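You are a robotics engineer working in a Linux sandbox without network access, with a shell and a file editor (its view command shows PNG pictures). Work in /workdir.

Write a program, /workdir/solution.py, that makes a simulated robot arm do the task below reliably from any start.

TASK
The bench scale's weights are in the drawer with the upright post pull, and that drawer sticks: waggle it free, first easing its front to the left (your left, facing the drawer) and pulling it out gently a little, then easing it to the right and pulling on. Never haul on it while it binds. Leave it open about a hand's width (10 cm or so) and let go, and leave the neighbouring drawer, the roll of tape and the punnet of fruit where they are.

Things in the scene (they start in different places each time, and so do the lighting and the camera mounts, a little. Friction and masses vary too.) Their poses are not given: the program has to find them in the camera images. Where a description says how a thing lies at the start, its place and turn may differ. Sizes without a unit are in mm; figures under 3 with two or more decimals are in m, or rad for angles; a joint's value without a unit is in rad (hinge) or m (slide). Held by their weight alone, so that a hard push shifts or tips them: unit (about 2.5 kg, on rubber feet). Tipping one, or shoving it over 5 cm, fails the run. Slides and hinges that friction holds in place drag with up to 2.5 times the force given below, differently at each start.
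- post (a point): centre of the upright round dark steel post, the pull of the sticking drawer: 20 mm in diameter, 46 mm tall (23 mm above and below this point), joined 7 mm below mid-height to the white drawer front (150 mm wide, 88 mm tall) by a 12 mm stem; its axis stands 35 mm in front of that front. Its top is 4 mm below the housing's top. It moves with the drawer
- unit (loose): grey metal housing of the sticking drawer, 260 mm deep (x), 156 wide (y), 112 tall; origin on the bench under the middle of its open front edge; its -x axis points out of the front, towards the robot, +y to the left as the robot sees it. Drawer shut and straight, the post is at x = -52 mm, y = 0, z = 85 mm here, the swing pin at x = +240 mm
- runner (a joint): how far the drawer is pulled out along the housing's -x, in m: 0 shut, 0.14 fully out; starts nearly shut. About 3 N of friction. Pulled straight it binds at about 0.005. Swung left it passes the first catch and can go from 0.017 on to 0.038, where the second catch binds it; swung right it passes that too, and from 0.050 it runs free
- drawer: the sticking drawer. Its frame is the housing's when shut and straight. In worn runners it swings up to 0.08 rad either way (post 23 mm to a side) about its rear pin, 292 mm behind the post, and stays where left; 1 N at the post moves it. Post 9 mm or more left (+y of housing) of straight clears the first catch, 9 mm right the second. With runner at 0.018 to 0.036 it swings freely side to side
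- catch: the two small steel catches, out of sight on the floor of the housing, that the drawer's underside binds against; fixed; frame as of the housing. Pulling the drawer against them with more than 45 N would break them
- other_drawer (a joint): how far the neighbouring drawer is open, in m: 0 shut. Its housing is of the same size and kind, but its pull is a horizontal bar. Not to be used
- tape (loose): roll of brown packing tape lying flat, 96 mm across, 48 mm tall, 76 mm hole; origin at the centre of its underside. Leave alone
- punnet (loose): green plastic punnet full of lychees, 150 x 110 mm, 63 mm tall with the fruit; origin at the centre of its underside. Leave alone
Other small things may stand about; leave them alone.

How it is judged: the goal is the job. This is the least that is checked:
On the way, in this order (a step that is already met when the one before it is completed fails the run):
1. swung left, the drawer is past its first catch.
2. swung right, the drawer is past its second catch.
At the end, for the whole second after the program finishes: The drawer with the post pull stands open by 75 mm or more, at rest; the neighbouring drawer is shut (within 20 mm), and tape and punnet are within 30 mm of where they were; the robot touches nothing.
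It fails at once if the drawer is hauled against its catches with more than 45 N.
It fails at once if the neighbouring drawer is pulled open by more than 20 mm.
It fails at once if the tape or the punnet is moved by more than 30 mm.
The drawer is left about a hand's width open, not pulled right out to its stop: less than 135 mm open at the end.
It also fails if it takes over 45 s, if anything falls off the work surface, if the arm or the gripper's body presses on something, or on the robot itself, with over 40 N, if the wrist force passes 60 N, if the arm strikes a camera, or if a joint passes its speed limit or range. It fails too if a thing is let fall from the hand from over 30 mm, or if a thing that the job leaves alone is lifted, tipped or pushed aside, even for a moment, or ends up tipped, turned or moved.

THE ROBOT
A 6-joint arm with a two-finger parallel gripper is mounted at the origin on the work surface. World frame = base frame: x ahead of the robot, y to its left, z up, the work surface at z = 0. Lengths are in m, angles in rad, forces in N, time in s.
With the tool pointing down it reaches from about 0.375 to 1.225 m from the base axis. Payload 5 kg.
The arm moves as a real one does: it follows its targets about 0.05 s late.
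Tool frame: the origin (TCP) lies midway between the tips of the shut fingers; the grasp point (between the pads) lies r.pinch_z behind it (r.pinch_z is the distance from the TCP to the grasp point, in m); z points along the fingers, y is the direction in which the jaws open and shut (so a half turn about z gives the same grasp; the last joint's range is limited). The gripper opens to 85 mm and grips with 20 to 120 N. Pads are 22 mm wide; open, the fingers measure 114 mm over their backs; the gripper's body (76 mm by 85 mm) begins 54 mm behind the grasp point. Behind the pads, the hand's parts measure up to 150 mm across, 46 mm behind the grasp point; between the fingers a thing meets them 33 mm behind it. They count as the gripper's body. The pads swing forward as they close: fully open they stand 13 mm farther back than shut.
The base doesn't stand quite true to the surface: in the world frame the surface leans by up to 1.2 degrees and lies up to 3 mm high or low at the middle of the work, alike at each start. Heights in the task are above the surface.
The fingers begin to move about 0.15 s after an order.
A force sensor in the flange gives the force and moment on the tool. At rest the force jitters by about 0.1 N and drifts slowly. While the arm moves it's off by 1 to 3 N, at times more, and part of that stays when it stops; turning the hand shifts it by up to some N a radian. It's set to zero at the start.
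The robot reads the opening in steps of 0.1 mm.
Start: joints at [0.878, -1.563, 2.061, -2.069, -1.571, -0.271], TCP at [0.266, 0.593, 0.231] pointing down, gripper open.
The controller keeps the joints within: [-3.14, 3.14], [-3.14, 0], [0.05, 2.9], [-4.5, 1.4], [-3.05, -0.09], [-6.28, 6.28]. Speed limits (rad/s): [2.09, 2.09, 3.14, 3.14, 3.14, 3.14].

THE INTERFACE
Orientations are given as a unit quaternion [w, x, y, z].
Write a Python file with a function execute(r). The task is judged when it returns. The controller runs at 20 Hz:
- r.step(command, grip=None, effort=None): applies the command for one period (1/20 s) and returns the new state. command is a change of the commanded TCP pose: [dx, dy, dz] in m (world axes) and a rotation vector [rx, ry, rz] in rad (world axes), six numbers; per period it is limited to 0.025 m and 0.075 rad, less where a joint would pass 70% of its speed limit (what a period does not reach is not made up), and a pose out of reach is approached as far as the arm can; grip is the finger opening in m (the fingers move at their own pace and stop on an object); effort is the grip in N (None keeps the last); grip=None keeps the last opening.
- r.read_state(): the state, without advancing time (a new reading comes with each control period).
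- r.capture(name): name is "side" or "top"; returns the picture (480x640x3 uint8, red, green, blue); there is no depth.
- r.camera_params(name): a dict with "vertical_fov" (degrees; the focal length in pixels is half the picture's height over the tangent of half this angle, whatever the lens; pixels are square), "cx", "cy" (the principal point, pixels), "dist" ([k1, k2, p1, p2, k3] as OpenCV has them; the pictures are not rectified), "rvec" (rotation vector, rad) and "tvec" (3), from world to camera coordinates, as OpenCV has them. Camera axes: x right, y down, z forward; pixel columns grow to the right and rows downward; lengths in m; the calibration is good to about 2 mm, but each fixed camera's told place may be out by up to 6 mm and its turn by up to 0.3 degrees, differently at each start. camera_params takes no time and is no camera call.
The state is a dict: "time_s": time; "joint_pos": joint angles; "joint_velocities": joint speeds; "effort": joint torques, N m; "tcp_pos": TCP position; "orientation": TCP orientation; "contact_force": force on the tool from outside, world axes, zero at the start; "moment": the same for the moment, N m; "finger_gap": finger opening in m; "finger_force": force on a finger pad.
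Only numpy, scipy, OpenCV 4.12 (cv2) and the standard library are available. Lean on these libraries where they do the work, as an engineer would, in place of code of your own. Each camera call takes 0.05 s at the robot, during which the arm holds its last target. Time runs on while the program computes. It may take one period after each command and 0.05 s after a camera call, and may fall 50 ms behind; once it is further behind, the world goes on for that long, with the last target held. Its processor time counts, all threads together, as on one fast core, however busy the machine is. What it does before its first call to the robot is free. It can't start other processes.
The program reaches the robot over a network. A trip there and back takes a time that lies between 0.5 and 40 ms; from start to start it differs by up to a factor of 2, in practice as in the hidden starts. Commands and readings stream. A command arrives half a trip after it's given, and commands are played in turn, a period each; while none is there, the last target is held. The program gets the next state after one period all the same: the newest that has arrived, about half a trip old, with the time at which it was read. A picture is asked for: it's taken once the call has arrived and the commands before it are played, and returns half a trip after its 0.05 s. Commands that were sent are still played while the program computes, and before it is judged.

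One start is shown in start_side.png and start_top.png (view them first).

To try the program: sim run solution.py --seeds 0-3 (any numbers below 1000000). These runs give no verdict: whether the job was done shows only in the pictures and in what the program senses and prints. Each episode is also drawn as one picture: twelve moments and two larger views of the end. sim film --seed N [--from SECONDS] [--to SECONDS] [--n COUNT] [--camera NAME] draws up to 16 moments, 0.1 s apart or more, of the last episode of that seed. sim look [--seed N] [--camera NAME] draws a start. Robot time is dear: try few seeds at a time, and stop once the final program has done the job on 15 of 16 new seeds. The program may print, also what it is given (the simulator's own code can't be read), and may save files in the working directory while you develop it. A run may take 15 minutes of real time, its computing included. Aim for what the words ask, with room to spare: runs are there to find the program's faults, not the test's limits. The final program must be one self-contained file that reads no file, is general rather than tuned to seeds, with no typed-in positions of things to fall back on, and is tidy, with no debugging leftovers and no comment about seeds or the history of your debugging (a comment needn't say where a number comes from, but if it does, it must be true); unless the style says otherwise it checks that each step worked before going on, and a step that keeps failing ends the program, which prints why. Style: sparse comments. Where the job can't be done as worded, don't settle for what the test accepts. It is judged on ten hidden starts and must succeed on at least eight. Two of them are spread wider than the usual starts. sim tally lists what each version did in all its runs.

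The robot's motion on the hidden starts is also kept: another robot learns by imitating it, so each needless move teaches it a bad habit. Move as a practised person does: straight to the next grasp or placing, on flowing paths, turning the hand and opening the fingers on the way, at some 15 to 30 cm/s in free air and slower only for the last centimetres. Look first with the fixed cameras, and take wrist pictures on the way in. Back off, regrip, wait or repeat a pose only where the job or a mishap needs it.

View /workdir/start_side.png

View /workdir/start_top.png

```bash
cd /workdir; ls -la; sim --help; sim tally; nproc; python3 -c "import cv2,scipy,sys;print(cv2.__version__,scipy.__version__,sys.version)"
```

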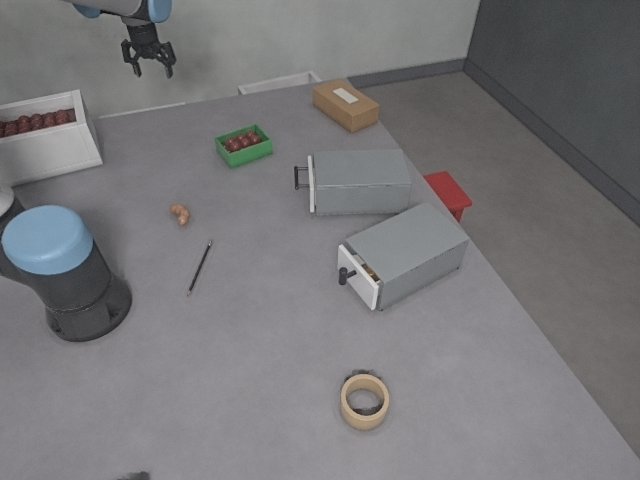

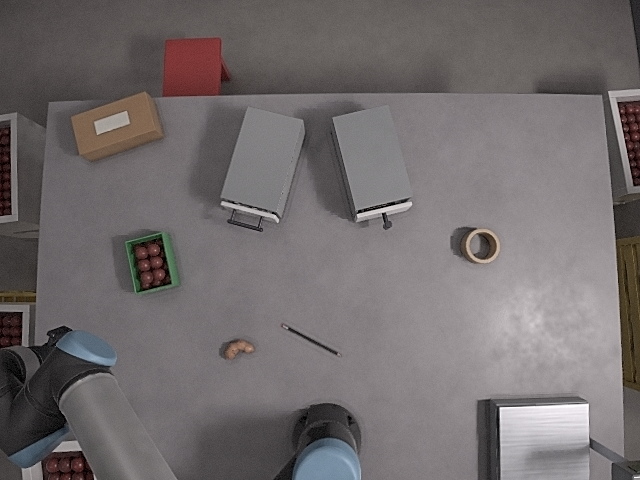

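```text
total 752
drwxr-xr-x  3 agent agent   4096 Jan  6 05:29 .
drwxr-xr-x 23 root  root    4096 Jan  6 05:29 ..
drwxr-xr-x  2 agent agent   4096 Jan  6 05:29 pics
-rw-r--r--  1 agent agent 346489 Jan  1  1970 start_side.png
-rw-r--r--  1 agent agent 409040 Jan  1  1970 start_top.png
usage: sim [-h] {run,look,film,tally} ...

positional arguments:
  {run,look,film,tally}

options:
  -h, --help            show this help message and exit
no runs yet
4
4.12.0 1.16.1 3.13.15 (main, Aug  5 2026, 12:25:43) [GCC 15.3.0]
```

```bash
cd /workdir; sim run -h; sim look -h; sim film -h; ls pics; for s in 0 1 2 3 4 5; do sim look --seed $s; done; ls pics
```

```text
usage: sim run [-h] [--seeds SEEDS] [--film] program

positional arguments:
  program

options:
  -h, --help     show this help message and exit
  --seeds SEEDS
  --film
usage: sim look [-h] [--seed SEED] [--camera CAMERA]

options:
  -h, --help       show this help message and exit
  --seed SEED
  --camera CAMERA
usage: sim film [-h] [--seed SEED] [--from START] [--to STOP] [--n N]
                [--camera CAMERA]

options:
  -h, --help       show this help message and exit
  --seed SEED
  --from START
  --to STOP
  --n N
  --camera CAMERA
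picture: /workdir/pics/look_1.png
picture: /workdir/pics/look_2.png
picture: /workdir/pics/look_3.png
picture: /workdir/pics/look_4.png
picture: /workdir/pics/look_5.png
picture: /workdir/pics/look_6.png
look_1.png
look_2.png
look_3.png
look_4.png
look_5.png
look_6.png
```

```bash
cd /workdir; python3 -c "
import cv2,numpy as np
a=[cv2.imread(f'pics/look_{i}.png') for i in range(1,7)]
print(a[0].shape)
cv2.imwrite('m.png',np.vstack([np.hstack(a[0:2]),np.hstack(a[2:4]),np.hstack(a[4:6])]) if a[0].shape[1]<700 else np.vstack(a[:3]))
"
```

View /workdir/m.png

```text
(480, 640, 3)
```

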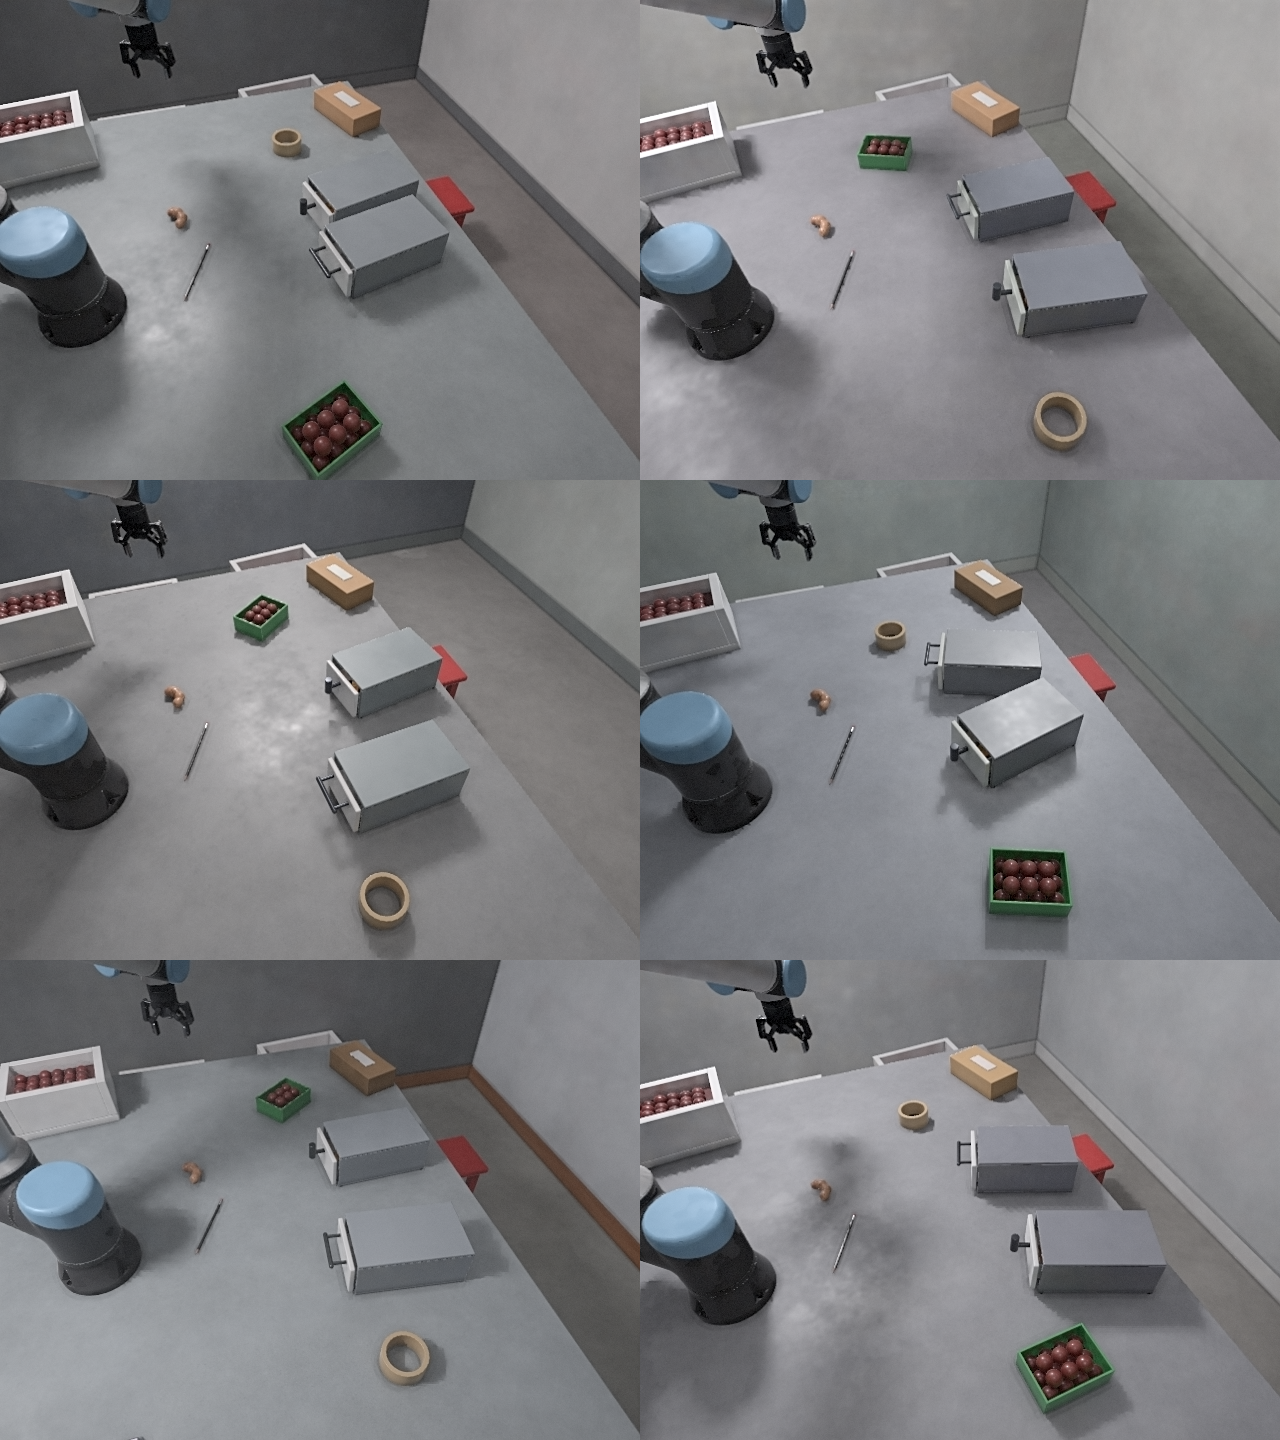

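```bash
cd /workdir; mkdir -p data; cat > grab.py <<'E'
import pickle, time, os, numpy as np
def execute(r):
    d={'state':r.read_state(),'pinch':r.pinch_z}
    for n in('side','top'):
        d[n]=[r.capture(n),r.capture(n)]; d[n+'_p']=r.camera_params(n)
    k=len(os.listdir('data'))
    pickle.dump(d,open(f'data/{time.time_ns()}.pkl','wb'))
    print(r.pinch_z,d['side_p'],d['top_p'],d['state'],[a for a in dir(r) if a[0]!='_'])
E
sim run grab.py --seeds 0-7 | cut -c1-1800; ls data pics
```

```text
seed 0: ran (1.53 s)
  peaks (forces smoothed over 0.04 s; joint_speed as a share of its limit): {'wrist_N': 0.03, 'joint_speed': 0.0}
  printed:
    0.0187 {'vertical_fov': 54.80105954253243, 'cx': 317.6121088398759, 'cy': 238.78364161576278, 'dist': array([-0.01026419,  0.        ,  0.        ,  0.        ,  0.        ]), 'rvec': array([ 2.36075344, -0.3849469 ,  0.15261893]), 'tvec': array([-0.54179572,  0.17048598,  1.07948477])} {'vertical_fov': 57.75925866656776, 'cx': 321.5675360201221, 'cy': 237.5712716437094, 'dist': array([-0.07710221,  0.        ,  0.        ,  0.        ,  0.        ]), 'rvec': array([ 2.15555344, -2.17056381,  0.13601067]), 'tvec': array([-0.01402278,  0.57006495,  1.14902598])} {'time_s': 0.0, 'joint_pos': array([ 0.87799663, -1.56330166,  2.06120639, -2.06879878, -1.57079901,
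           -0.27100888]), 'joint_velocities': array([ 1.79597066e-03, -1.08858555e-03, -3.84357181e-03, -1.07601121e-03,
           -3.56219882e-03, -2.37431033e-06]), 'effort': array([-3.54392377e-01, -4.16155498e+01, -4.16259695e+01, -4.14106768e+00,
            1.51882281e-03,  4.70000256e-03]), 'tcp_pos': array([0.266125  , 0.59304148, 0.23134307]), 'orientation': array([-1.33244331e-05,  8.39462616e-01,  5.43417440e-01,  4.70308345e-05]), 'contact_force': array([0., 0., 0.]), 'moment': array([-3.54737009e-05, -4.99126304e-04,  3.01926692e-04]), 'finger_force': 0.0, 'finger_gap': 0.08536} ['IKError', 'camera_params', 'capture', 'pinch_z', 'read_state', 'step']
seed 1: ran (1.55 s)
  peaks (forces smoothed over 0.04 s; joint_speed as a share of its limit): {'wrist_N': 0.03, 'joint_speed': 0.0}
  printed:
    0.0187 {'vertical_fov': 54.80105954253243, 'cx': 317.6121088398759, 'cy': 238.78364161576278, 'dist': array([-0.01026419,  0.        ,  0.        ,  0.        ,  0.        ]), 'rvec': array([ 2.36373434, -0.42806372,  0.13374647]), 'tvec': array([-0.52971174,  0.19659551,  1.08306582])} {'vertical_fov': 57.75925866656776, 'cx': 321.5675360201221, 'cy': 237.5712716437094, 'dist': array([-0.07710221,  0.        ,  0.        ,  0.        ,  0.        ]), 'rvec': array([ 2.13447814, -2.17754449,  0.14068568]), 'tvec': array([0.00813994, 0.56588503, 1.16703531])} {'time_s': 0.0, 'joint_pos': array([ 0.87800078, -1.56329786,  2.0612006 , -2.06880291, -1.57079783,
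           -0.27099791]), 'joint_velocities': array([-0.00070301,  0.00067302, -0.00331058,  0.00027759,  0.00339167,
            0.00315076]), 'effort': array([-3.51845098e-01, -4.16309532e+01, -4.16201557e+01, -4.13932323e+00,
            1.44991883e-02,  1.09401388e-02]), 'tcp_pos': array([0.26612525, 0.59304638, 0.23134478]), 'orientation': array([-1.47982998e-05,  8.39464471e-01,  5.43414574e-01,  4.97740167e-05]), 'contact_force': array([0., 0., 0.]), 'moment': array([0.00578516, 0.00385655, 0.00217991]), 'finger_force': 0.0, 'finger_gap': 0.08536} ['IKError', 'camera_params', 'capture', 'pinch_z', 'read_state', 'step']
seed 2: ran (1.56 s)
  peaks (forces smoothed over 0.04 s; joint_speed as a share of its limit): {'wrist_N': 0.03, 'joint_speed': 0.0}
  printed:
    0.0187 {'vertical_fov': 54.80105954253243, 'cx': 317.6121088398759, 'cy': 238.78364161576278, 'dist': array([-0.01026419,  0.        ,  0.        ,  0.        ,  0.        ]), 'rvec': array([ 2.38841179, -0.41640985,  0.164351  ]), 'tvec': array([-0.55100385,  0.18049991,  1.09008415])} {'vertical_fov': 57.75925866656776, 'cx': 321.5675360201221, 'cy': 237.5712716437094, 'dist': array([-0.07710221,  0.        ,  0.        ,  0.        ,  0.        ]), 'rvec': array([ 2.18943441, -2.15336811,  0.16657187]), 'tvec': array([-0.02633517,  0.57229925,  1.17331279])} {'time_s': 0.0, 'joint_pos': array([ 0.87800637, -1.56329771,  2.06120327, -2.06879917, -1.57080235,
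           -0.27099458]), 'joint_velocities': array([-0.00115365, -0.00158321,  0.00207333,  0.00173183,  0.00164066,
           -0.00265956]), 'effort': array([-3.54350179e-01, -4.16413076e+01, -4.16264286e+01, -4.14130185e+00,
            2.58468495e-03, -8.46004787e-03]), 'tcp_pos': array([0.26612129, 0.59304505, 0.23134258]), 'orientation': array([-1.16638808e-05,  8.39463858e-01,  5.43415521e-01,  4.73203724e-05]), 'contact_force': array([0., 0., 0.]), 'moment': array([-8.88087340e-05,  8.40457019e-04,  6.33783135e-04]), 'finger_force': 0.0, 'finger_gap': 0.08536} ['IKError', 'camera_params', 'capture', 'pinch_z', 'read_state', 'step']
seed 3: ran (1.56 s)
  peaks (forces smoothed over 0.04 s; joint_speed as a share of its limit): {'wrist_N': 0.03, 'joint_speed': 0.0}
  printed:
    0.0187 {'vertical_fov': 54.80105954253243, 'cx': 317.6121088398759, 'cy': 238.78364161576278, 'dist': array([-0.01026419,  0.        ,  0.        ,  0.        ,  0.        ]), 'rvec': array([ 2.36801789, -0.40589944,  0.16413749]), 'tvec': array([-0.52904605,  0.1777574 ,  1.06284756])} {'vertical_fov': 57.75925866656776, 'cx': 321.5675360201221, 'cy': 237.5712716437094, 'dist': array([-0.07710221,  0.        ,  0.        ,  0.        ,  0.        ]), 'rvec': array([ 2.19623085, -2.1460665 ,  0.09598733]), 'tvec': array([-0.00433763,  0.54978189,  1.18983161])} {'time_s': 0.0, 'joint_pos': array([ 0.87800234, -1.56329846,  2.06119912, -2.06879964, -1.57079225,
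           -0.27100009]), 'joint_velocities': array([-0.00174878,  0.00184156,  0.00017078,  0.00245118, -0.0012629 ,
           -0.00181094]), 'effort': array([-3.64181638e-01, -4.16587038e+01, -4.16290749e+01, -4.12812339e+00,
            8.12774920e-03, -1.68314066e-03]), 'tcp_pos': array([0.26612298, 0.59304772, 0.23134569]), 'orientation': array([-1.72858754e-05,  8.39463453e-01,  5.43416147e-01,  4.83704315e-05]), 'contact_force': array([0., 0., 0.]), 'moment': array([-0.00455433,  0.00071333,  0.00347188]), 'finger_force': 0.0, 'finger_gap': 0.08536} ['IKError', 'camera_params', 'capture', 'pinch_z', 'read_state', 'step']
seed 4: ran (1.53 s)
  peaks (forces smoothed over 0.04 s; joint_speed as a share of its limit): {'wrist_N': 0.03, 'joint_speed': 0.0}
  printed:
    0.0187 {'vertical_fov': 54.80105954253243, 'cx': 317.6121088398759, 'cy': 238.78364161576278, 'dist': array([-0.01026419,  0.        ,  0.        ,  0.        ,  0.        ]), 'rvec': array([ 2.38200043, -0.33157856,  0.12083897]), 'tvec': array([-0.52407732,  0.15082938,  1.12823641])} {'vertical_fov': 57.75925866656776, 'cx': 321.5675360201221, 'cy': 237.5712716437094, 'dist': array([-0.07710221,  0.        ,  0.        ,  0.        ,  0.        ]), 'rvec': array([ 2.16072911, -2.13666573,  0.12889432]), 'tvec': array([-0.00458256,  0.57030354,  1.168973  ])} {'time_s': 0.0, 'joint_pos': array([ 0.87800176, -1.56329768,  2.0612021 , -2.06879631, -1.57079697,
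           -0.27100038]), 'joint_velocities': array([-0.00040606,  0.00089172, -0.00125257, -0.00118506, -0.00221692,
            0.00085723]), 'effort': array([-3.56398732e-01, -4.16504216e+01, -4.16291275e+01, -4.13664362e+00,
           -7.92038929e-03, -6.42658843e-03]), 'tcp_pos': array([0.26612272, 0.59304469, 0.23134295]), 'orientation': array([-1.39750629e-05,  8.39463534e-01,  5.43416021e-01,  4.56968346e-05]), 'contact_force': array([0., 0., 0.]), 'moment': array([ 0.0008079 , -0.00151105,  0.00707096]), 'finger_force': 0.0, 'finger_gap': 0.08536} ['IKError', 'camera_params', 'capture', 'pinch_z', 'read_state', 'step']
seed 5: ran (1.53 s)
  peaks (forces smoothed over 0.04 s; joint_speed as a share of its limit): {'wrist_N': 0.03, 'joint_speed': 0.0}
  printed:
    0.0187 {'vertical_fov': 54.80105954253243, 'cx': 317.6121088398759, 'cy': 238.78364161576278, 'dist': array([-0.01026419,  0.        ,  0.        ,  0.        ,  0.        ]), 'rvec': array([ 2.34943504, -0.43660764,  0.14227085]), 'tvec': array([-0.52174413,  0.21115962,  1.08634115])} {'vertical_fov': 57.75925866656776, 'cx': 321.5675360201221, 'cy': 237.5712716437094, 'dist': array([-0.07710221,  0.        ,  0.        ,  0.        ,  0.        ]), 'rvec': array([ 2.15657508, -2.18871432,  0.14876442]), 'tvec': array([-0.0065227,  0.5587915,  1.1645571])} {'time_s': 0.0, 'joint_pos': array([ 0.87800265, -1.56330208,  2.06120102, -2.06880597, -1.57079618,
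           -0.27100559]), 'joint_velocities': array([ 9.70852534e-04,  3.84983470e-03, -1.98648248e-03, -2.79738553e-03,
            5.64741148e-04, -5.91927764e-05]), 'effort': array([-3.55236830e-01, -4.16719505e+01, -4.16408930e+01, -4.13122954e+00,
           -1.10730992e-02,  5.47012462e-03]), 'tcp_pos': array([0.26612405, 0.59304752, 0.23134754]), 'orientation': array([-1.66134922e-05,  8.39461873e-01,  5.43418586e-01,  5.28027438e-05]), 'contact_force': array([0., 0., 0.]), 'moment': array([-0.00680503, -0.0023934 , -0.00058056]), 'finger_force': 0.0, 'finger_gap': 0.08536} ['IKError', 'camera_params', 'capture', 'pinch_z', 'read_state', 'step']
seed 6: ran (1.54 s)
  peaks (forces smoothed over 0.04 s; joint_speed as a share of its limit): {'wrist_N': 0.03, 'joint_speed': 0.0}
  printed:
    0.0187 {'vertical_fov': 54.80105954253243, 'cx': 317.6121088398759, 'cy': 238.78364161576278, 'dist': array([-0.01026419,  0.        ,  0.        ,  0.        ,  0.        ]), 'rvec': array([ 2.3668512 , -0.33651289,  0.15770513]), 'tvec': array([-0.53668231,  0.16221824,  1.09402528])} {'vertical_fov': 57.75925866656776, 'cx': 321.5675360201221, 'cy': 237.5712716437094, 'dist': array([-0.07710221,  0.        ,  0.        ,  0.        ,  0.        ]), 'rvec': array([ 2.18578522, -2.15737069,  0.11860151]), 'tvec': array([-0.02757328,  0.57202217,  1.17042941])} {'time_s': 0.0, 'joint_pos': array([ 0.87799626, -1.56330276,  2.06120087, -2.06880142, -1.57080373,
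           -0.27099529]), 'joint_velocities': array([-1.96466964e-03,  3.15163632e-03,  4.15309751e-05, -1.47039568e-03,
           -1.70672844e-03,  1.12683004e-03]), 'effort': array([-3.60051393e-01, -4.16516614e+01, -4.16272057e+01, -4.12563563e+00,
            1.38265528e-02,  5.25396114e-03]), 'tcp_pos': array([0.26612871, 0.59304345, 0.23134751]), 'orientation': array([-1.24555605e-05,  8.39466410e-01,  5.43411578e-01,  5.21570685e-05]), 'contact_force': array([0., 0., 0.]), 'moment': array([ 0.00084169, -0.00455403,  0.00314017]), 'finger_force': 0.0, 'finger_gap': 0.08536} ['IKError', 'camera_params', 'capture', 'pinch_z', 'read_state', 'step']
seed 7: ran (1.53 s)
  peaks (forces smoothed over 0.04 s; joint_speed as a share of its limit): {'wrist_N': 0.03, 'joint_speed': 0.0}
  printed:
    0.0187 {'vertical_fov': 54.80105954253243, 'cx': 317.6121088398759, 'cy': 238.78364161576278, 'dist': array([-0.01026419,  0.        ,  0.        ,  0.        ,  0.        ]), 'rvec': array([ 2.36077273, -0.4151046 ,  0.12844759]), 'tvec': array([-0.51152715,  0.18460228,  1.10668914])} {'vertical_fov': 57.75925866656776, 'cx': 321.5675360201221, 'cy': 237.5712716437094, 'dist': array([-0.07710221,  0.        ,  0.        ,  0.        ,  0.        ]), 'rvec': array([ 2.17916351, -2.11681185,  0.13002514]), 'tvec': array([-0.00988019,  0.5644413 ,  1.14978969])} {'time_s': 0.0, 'joint_pos': array([ 0.87799778, -1.56329754,  2.06119998, -2.06880756, -1.57079693,
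           -0.27100425]), 'joint_velocities': array([-1.45213174e-03,  1.72498228e-04, -3.37555201e-05,  7.53434173e-04,
            2.44745561e-03, -2.09124697e-03]), 'effort': array([-3.56703743e-01, -4.16384177e+01, -4.16367267e+01, -4.11443325e+00,
           -6.41597871e-03, -1.63343944e-02]), 'tcp_pos': array([0.26612792, 0.59304707, 0.23134553]), 'orientation': array([-1.59670202e-05,  8.39463564e-01,  5.43415975e-01,  5.20020688e-05]), 'contact_force': array([0., 0., 0.]), 'moment': array([ 0.00536659, -0.00187057, -0.00495499]), 'finger_force': 0.0, 'finger_gap': 0.08536} ['IKError', 'camera_params', 'capture', 'pinch_z', 'read_state', 'step']
8 run
data:
1799213435572206581.pkl
1799213435841246435.pkl
1799213435846037505.pkl
1799213435848301914.pkl
1799213439613239460.pkl
1799213439622404919.pkl
1799213439996576727.pkl
1799213440315092378.pkl

pics:
look_1.png
look_2.png
look_3.png
look_4.png
look_5.png
look_6.png
```

```bash
cd /workdir; cat > show.py <<'E'
import pickle,glob,cv2,numpy as np
D=[pickle.load(open(f,'rb')) for f in sorted(glob.glob('data/*.pkl'))]
t=[cv2.resize(d['top'][0][70:270,170:470,::-1],None,fx=2,fy=2,interpolation=cv2.INTER_CUBIC) for d in D]
cv2.imwrite('m.png',np.vstack([np.hstack(t[i:i+2]) for i in range(0,8,2)]))
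d=D[0]
print(np.std(d['top'][0].astype(float)-d['top'][1]))
for n in('side','top'):
    p=d[n+'_p'];R=cv2.Rodrigues(p['rvec'])[0];print(-R.T@p['tvec'])
cv2.imwrite('m2.png',np.vstack([cv2.resize(cv2.imread('start_top.png')[90:250,200:440],None,fx=5,fy=5,interpolation=cv2.INTER_CUBIC),cv2.resize(cv2.imread('start_side.png')[140:320,260:500],None,fx=5,fy=5,interpolation=cv2.INTER_CUBIC)]))
E
python3 show.py
```

View /workdir/m.png

View /workdir/m2.png

```text
2.962297431859567
[ 0.31817429 -0.75593226  0.90289921]
[ 0.42946668 -0.00975709  1.20867471]
```

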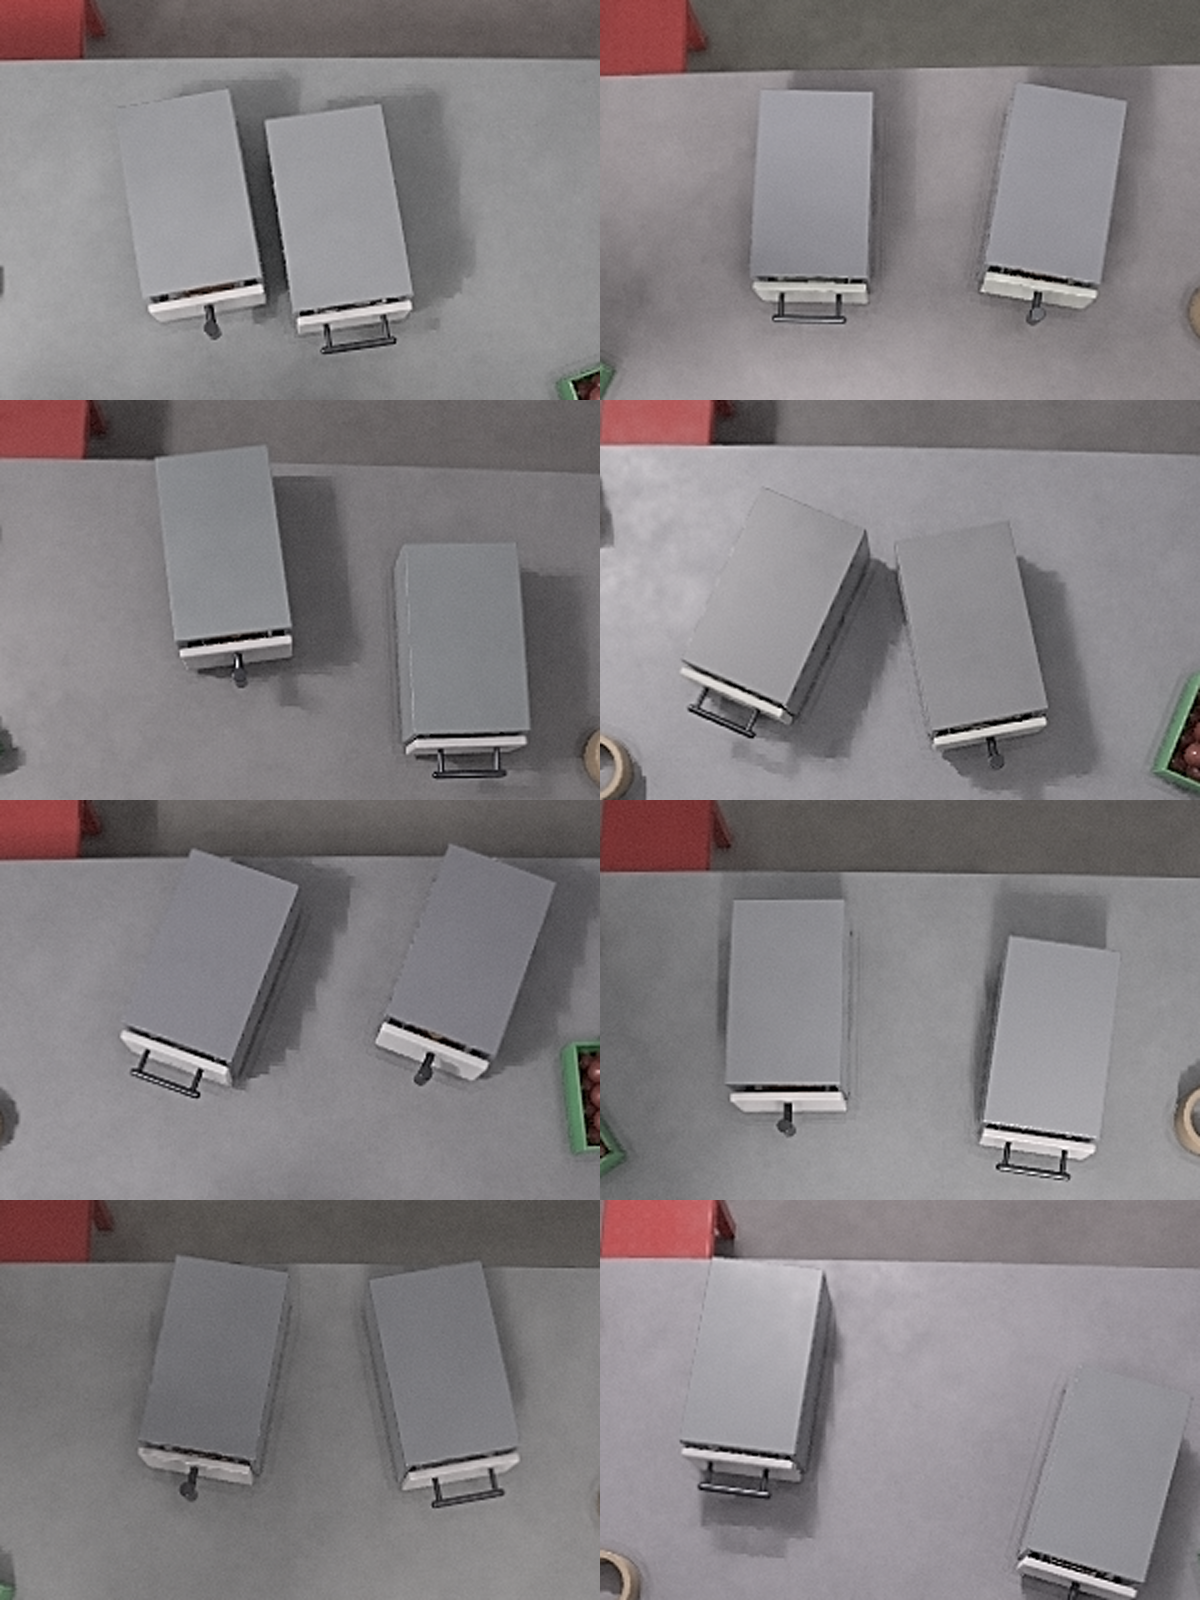

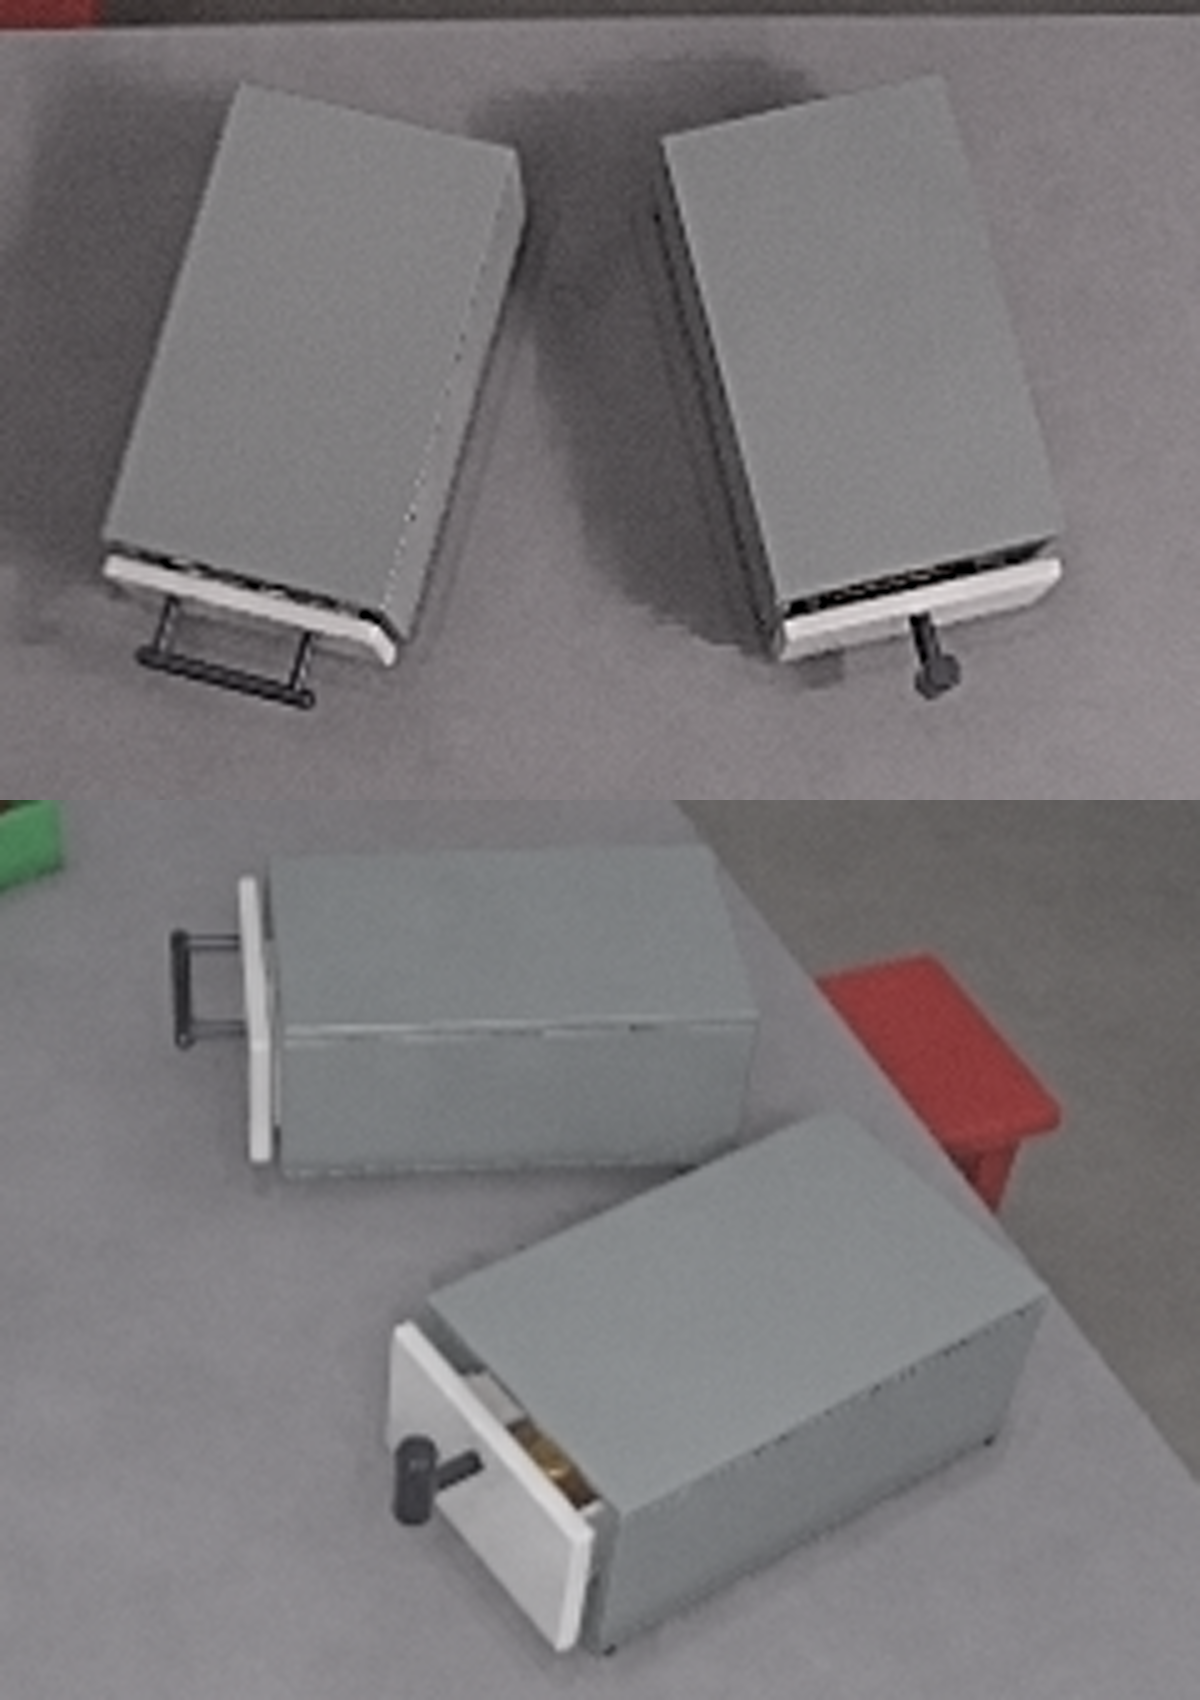

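```bash
cd /workdir; cat > vis.py <<'E'
import cv2
import numpy as np
from scipy.ndimage import map_coordinates
from scipy.optimize import least_squares
from scipy.spatial.transform import Rotation

# Housing frame, m.
DEPTH, HALF_WIDTH, HEIGHT = 0.260, 0.078, 0.112
POST = np.array([-0.052, 0.0, 0.085])
POST_RADIUS, POST_HALF = 0.010, 0.023
PIN = np.array([0.240, 0.0, 0.0])
FRONT_X, FRONT_BACK, FRONT_HALF, FRONT_TOP = -0.017, -0.007, 0.075, 0.100
UP = np.array([0.0, 0.0, 1.0])


class Failure(Exception):
    pass


def rot_z(angle):
    c, s = np.cos(angle), np.sin(angle)
    return np.array([[c, -s, 0.0], [s, c, 0.0], [0.0, 0.0, 1.0]])


class View:
    def __init__(self, picture, params):
        self.log = np.log(picture.astype(np.float32) + 12.0)
        self.grey = self.log.mean(axis=2)
        self.focal = picture.shape[0] / 2 / np.tan(np.radians(params["vertical_fov"]) / 2)
        self.K = np.array([[self.focal, 0, params["cx"]], [0, self.focal, params["cy"]], [0, 0, 1]])
        self.dist, self.rvec, self.tvec = (np.array(params[k], float) for k in ("dist", "rvec", "tvec"))
        self.R = cv2.Rodrigues(self.rvec)[0]
        self.eye = -self.R.T @ self.tvec

    def project(self, points):
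        return cv2.projectPoints(points, self.rvec, self.tvec, self.K, self.dist)[0][:, 0]

    def plan(self, corner, cell, size):
        """The picture laid out on a level plane: columns along x, rows along y, from corner."""
        to_camera = np.column_stack([self.R[:, 0] * cell, self.R[:, 1] * cell, self.R @ corner + self.tvec])
        maps = cv2.initUndistortRectifyMap(self.K, self.dist, np.linalg.inv(to_camera), np.eye(3), size, cv2.CV_32FC1)
        return cv2.remap(self.grey, *maps, cv2.INTER_LINEAR, borderMode=cv2.BORDER_REPLICATE)
E
cat > t1.py <<'E'
from vis import *
import pickle,glob
D=[pickle.load(open(f,'rb')) for f in sorted(glob.glob('data/*.pkl'))]
o=[]
for d in D[:4]:
  row=[]
  for n in ('top','side'):
    v=View(d[n][0],d[n+'_p'])
    p=v.plan(np.array([.5,-.35,.1]),.001,(550,700))
    row.append(np.clip(np.exp(p)-12,0,255).astype(np.uint8)[:, :400])
  o.append(np.hstack(row))
cv2.imwrite('m.png',np.vstack([np.hstack(o[:2]),np.hstack(o[2:])]))
E
python3 t1.py
```

View /workdir/m.png

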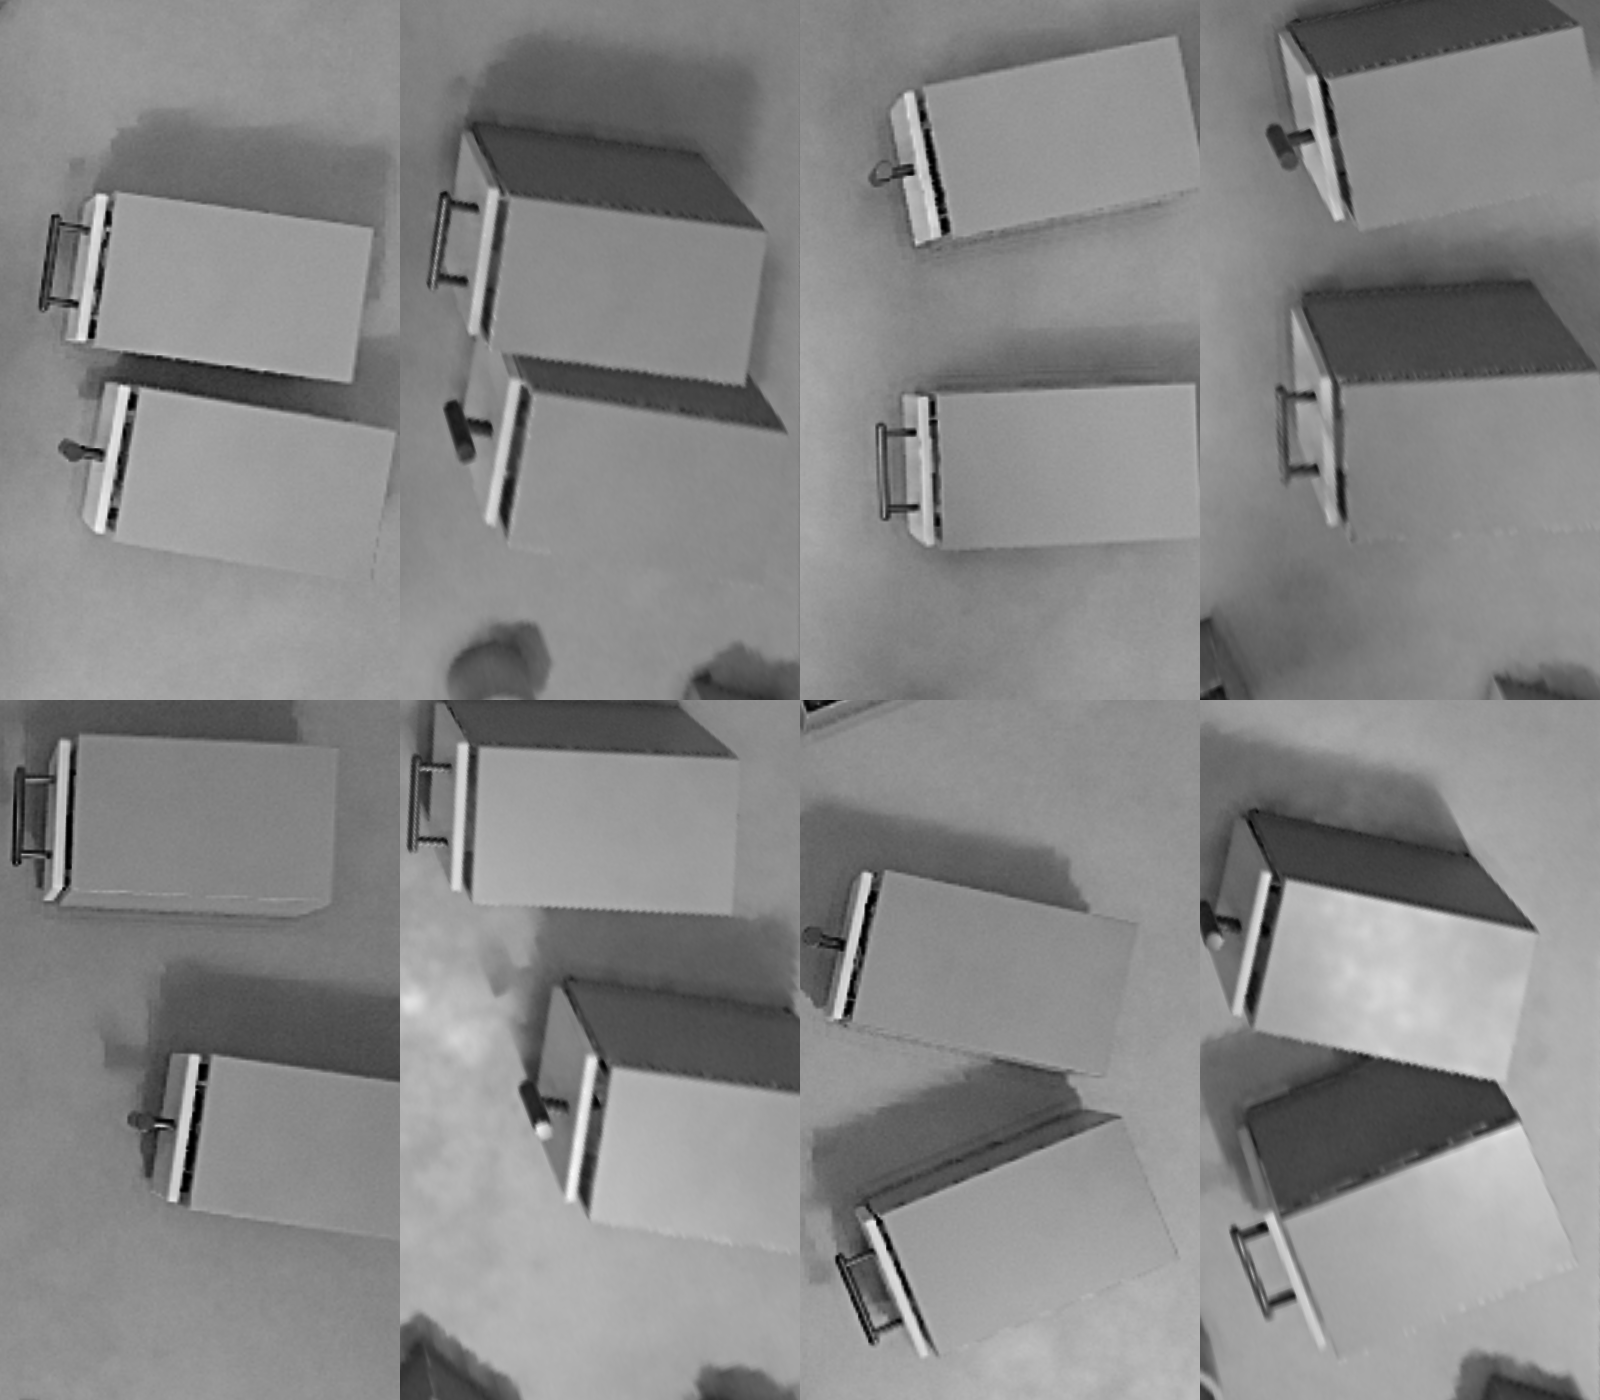

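```bash
cd /workdir; cat >> vis.py <<'E'


def find_fronts(view, count=4):
    """Likely drawer fronts, a white strip with a dark slot behind it, as housing poses (x, y, yaw)."""
    cell, size = 0.003, (270, 470)
    corner = np.array([0.25, -0.70, FRONT_TOP])
    plan = view.plan(corner, cell, size)
    middle = (np.array(size) - 1) / 2
    span = int(np.hypot(*size))
    best, best_yaw = np.full(plan.shape, -np.inf, np.float32), np.zeros(plan.shape)
    for yaw in np.radians(np.arange(-60, 61, 4)):
        turn = cv2.getRotationMatrix2D(tuple(middle), np.degrees(yaw), 1.0)
        turn[:, 2] += span / 2 - middle
        strip = cv2.blur(cv2.warpAffine(plan, turn, (span, span), borderMode=cv2.BORDER_REPLICATE), (2, 15))
        slot, lid = np.roll(strip, -3, axis=1), np.roll(strip, -9, axis=1)
        piece = np.minimum(np.minimum(strip - slot, 3 * (lid - slot)), 3 * (strip - lid))
        ends = np.roll(piece, 16, axis=0), np.roll(piece, -16, axis=0)
        beyond = np.maximum(np.roll(piece, 36, axis=0), np.roll(piece, -36, axis=0))
        score = np.minimum(piece, np.minimum(*ends)) + (piece + sum(ends)) / 3 - beyond.clip(0)
        score = cv2.warpAffine(score, turn, size, flags=cv2.INTER_LINEAR | cv2.WARP_INVERSE_MAP)
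        best_yaw[score > best] = yaw
        best = np.maximum(best, score)
    poses = []
    for _ in range(count):
        _, peak, _, (col, row) = cv2.minMaxLoc(best)
        yaw = best_yaw[row, col]
        origin = corner + cell * np.array([col, row, 0]) + rot_z(yaw) @ [0.013, 0, 0]
        poses.append((origin[0], origin[1], yaw, peak))
        cv2.circle(best, (col, row), int(0.09 / cell), -1e3, -1)
    return poses
E
cat > t1.py <<'E'
from vis import *
import pickle,glob,time
D=[pickle.load(open(f,'rb')) for f in sorted(glob.glob('data/*.pkl'))]
cv2.setNumThreads(1)
for d in D:
    t=time.time();v=View(d['top'][0],d['top_p']);p=find_fronts(v);print(np.round(p,3).tolist(),round(time.time()-t,2))
E
python3 t1.py
```

```text
[[0.605, -0.077, 0.14, 1.627], [0.626, 0.11, 0.209, 1.576], [0.403, -0.459, 0.279, 0.487], [0.799, 0.543, 0.279, 0.454]] 0.12
[[0.635, -0.193, -0.209, 1.688], [0.638, 0.112, -0.07, 1.439], [0.43, 0.489, -0.419, 0.679], [0.919, 0.627, 0.279, 0.679]] 0.11
[[0.549, 0.514, -0.908, 2.708], [0.575, -0.237, 0.07, 1.984], [0.698, 0.082, 0.14, 1.836], [0.805, 0.534, 0.279, 0.96]] 0.12
[[0.566, -0.1, 0.209, 2.022], [0.607, 0.228, -0.419, 1.378], [0.309, 0.681, 0.559, 0.734], [0.799, 0.522, 0.279, 0.629]] 0.12
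[[0.676, 0.151, -0.349, 2.446], [0.682, -0.191, -0.349, 2.243], [0.542, -0.408, 0.07, 0.694], [0.944, -0.1, 0.0, 0.677]] 0.12
[[0.626, 0.161, 0.0, 1.738], [0.572, -0.174, -0.14, 1.564], [0.54, 0.499, -0.908, 1.333], [0.525, 0.423, 0.559, 0.801]] 0.12
[[0.674, -0.226, 0.209, 1.759], [0.677, 0.12, -0.14, 1.606], [0.386, 0.455, -0.209, 0.919], [0.793, 0.516, 0.349, 0.343]] 0.11
[[0.523, -0.224, -0.279, 1.865], [0.668, 0.228, -0.14, 1.304], [0.439, -0.465, 0.279, 1.108], [0.799, 0.501, 0.279, 0.515]] 0.11
```

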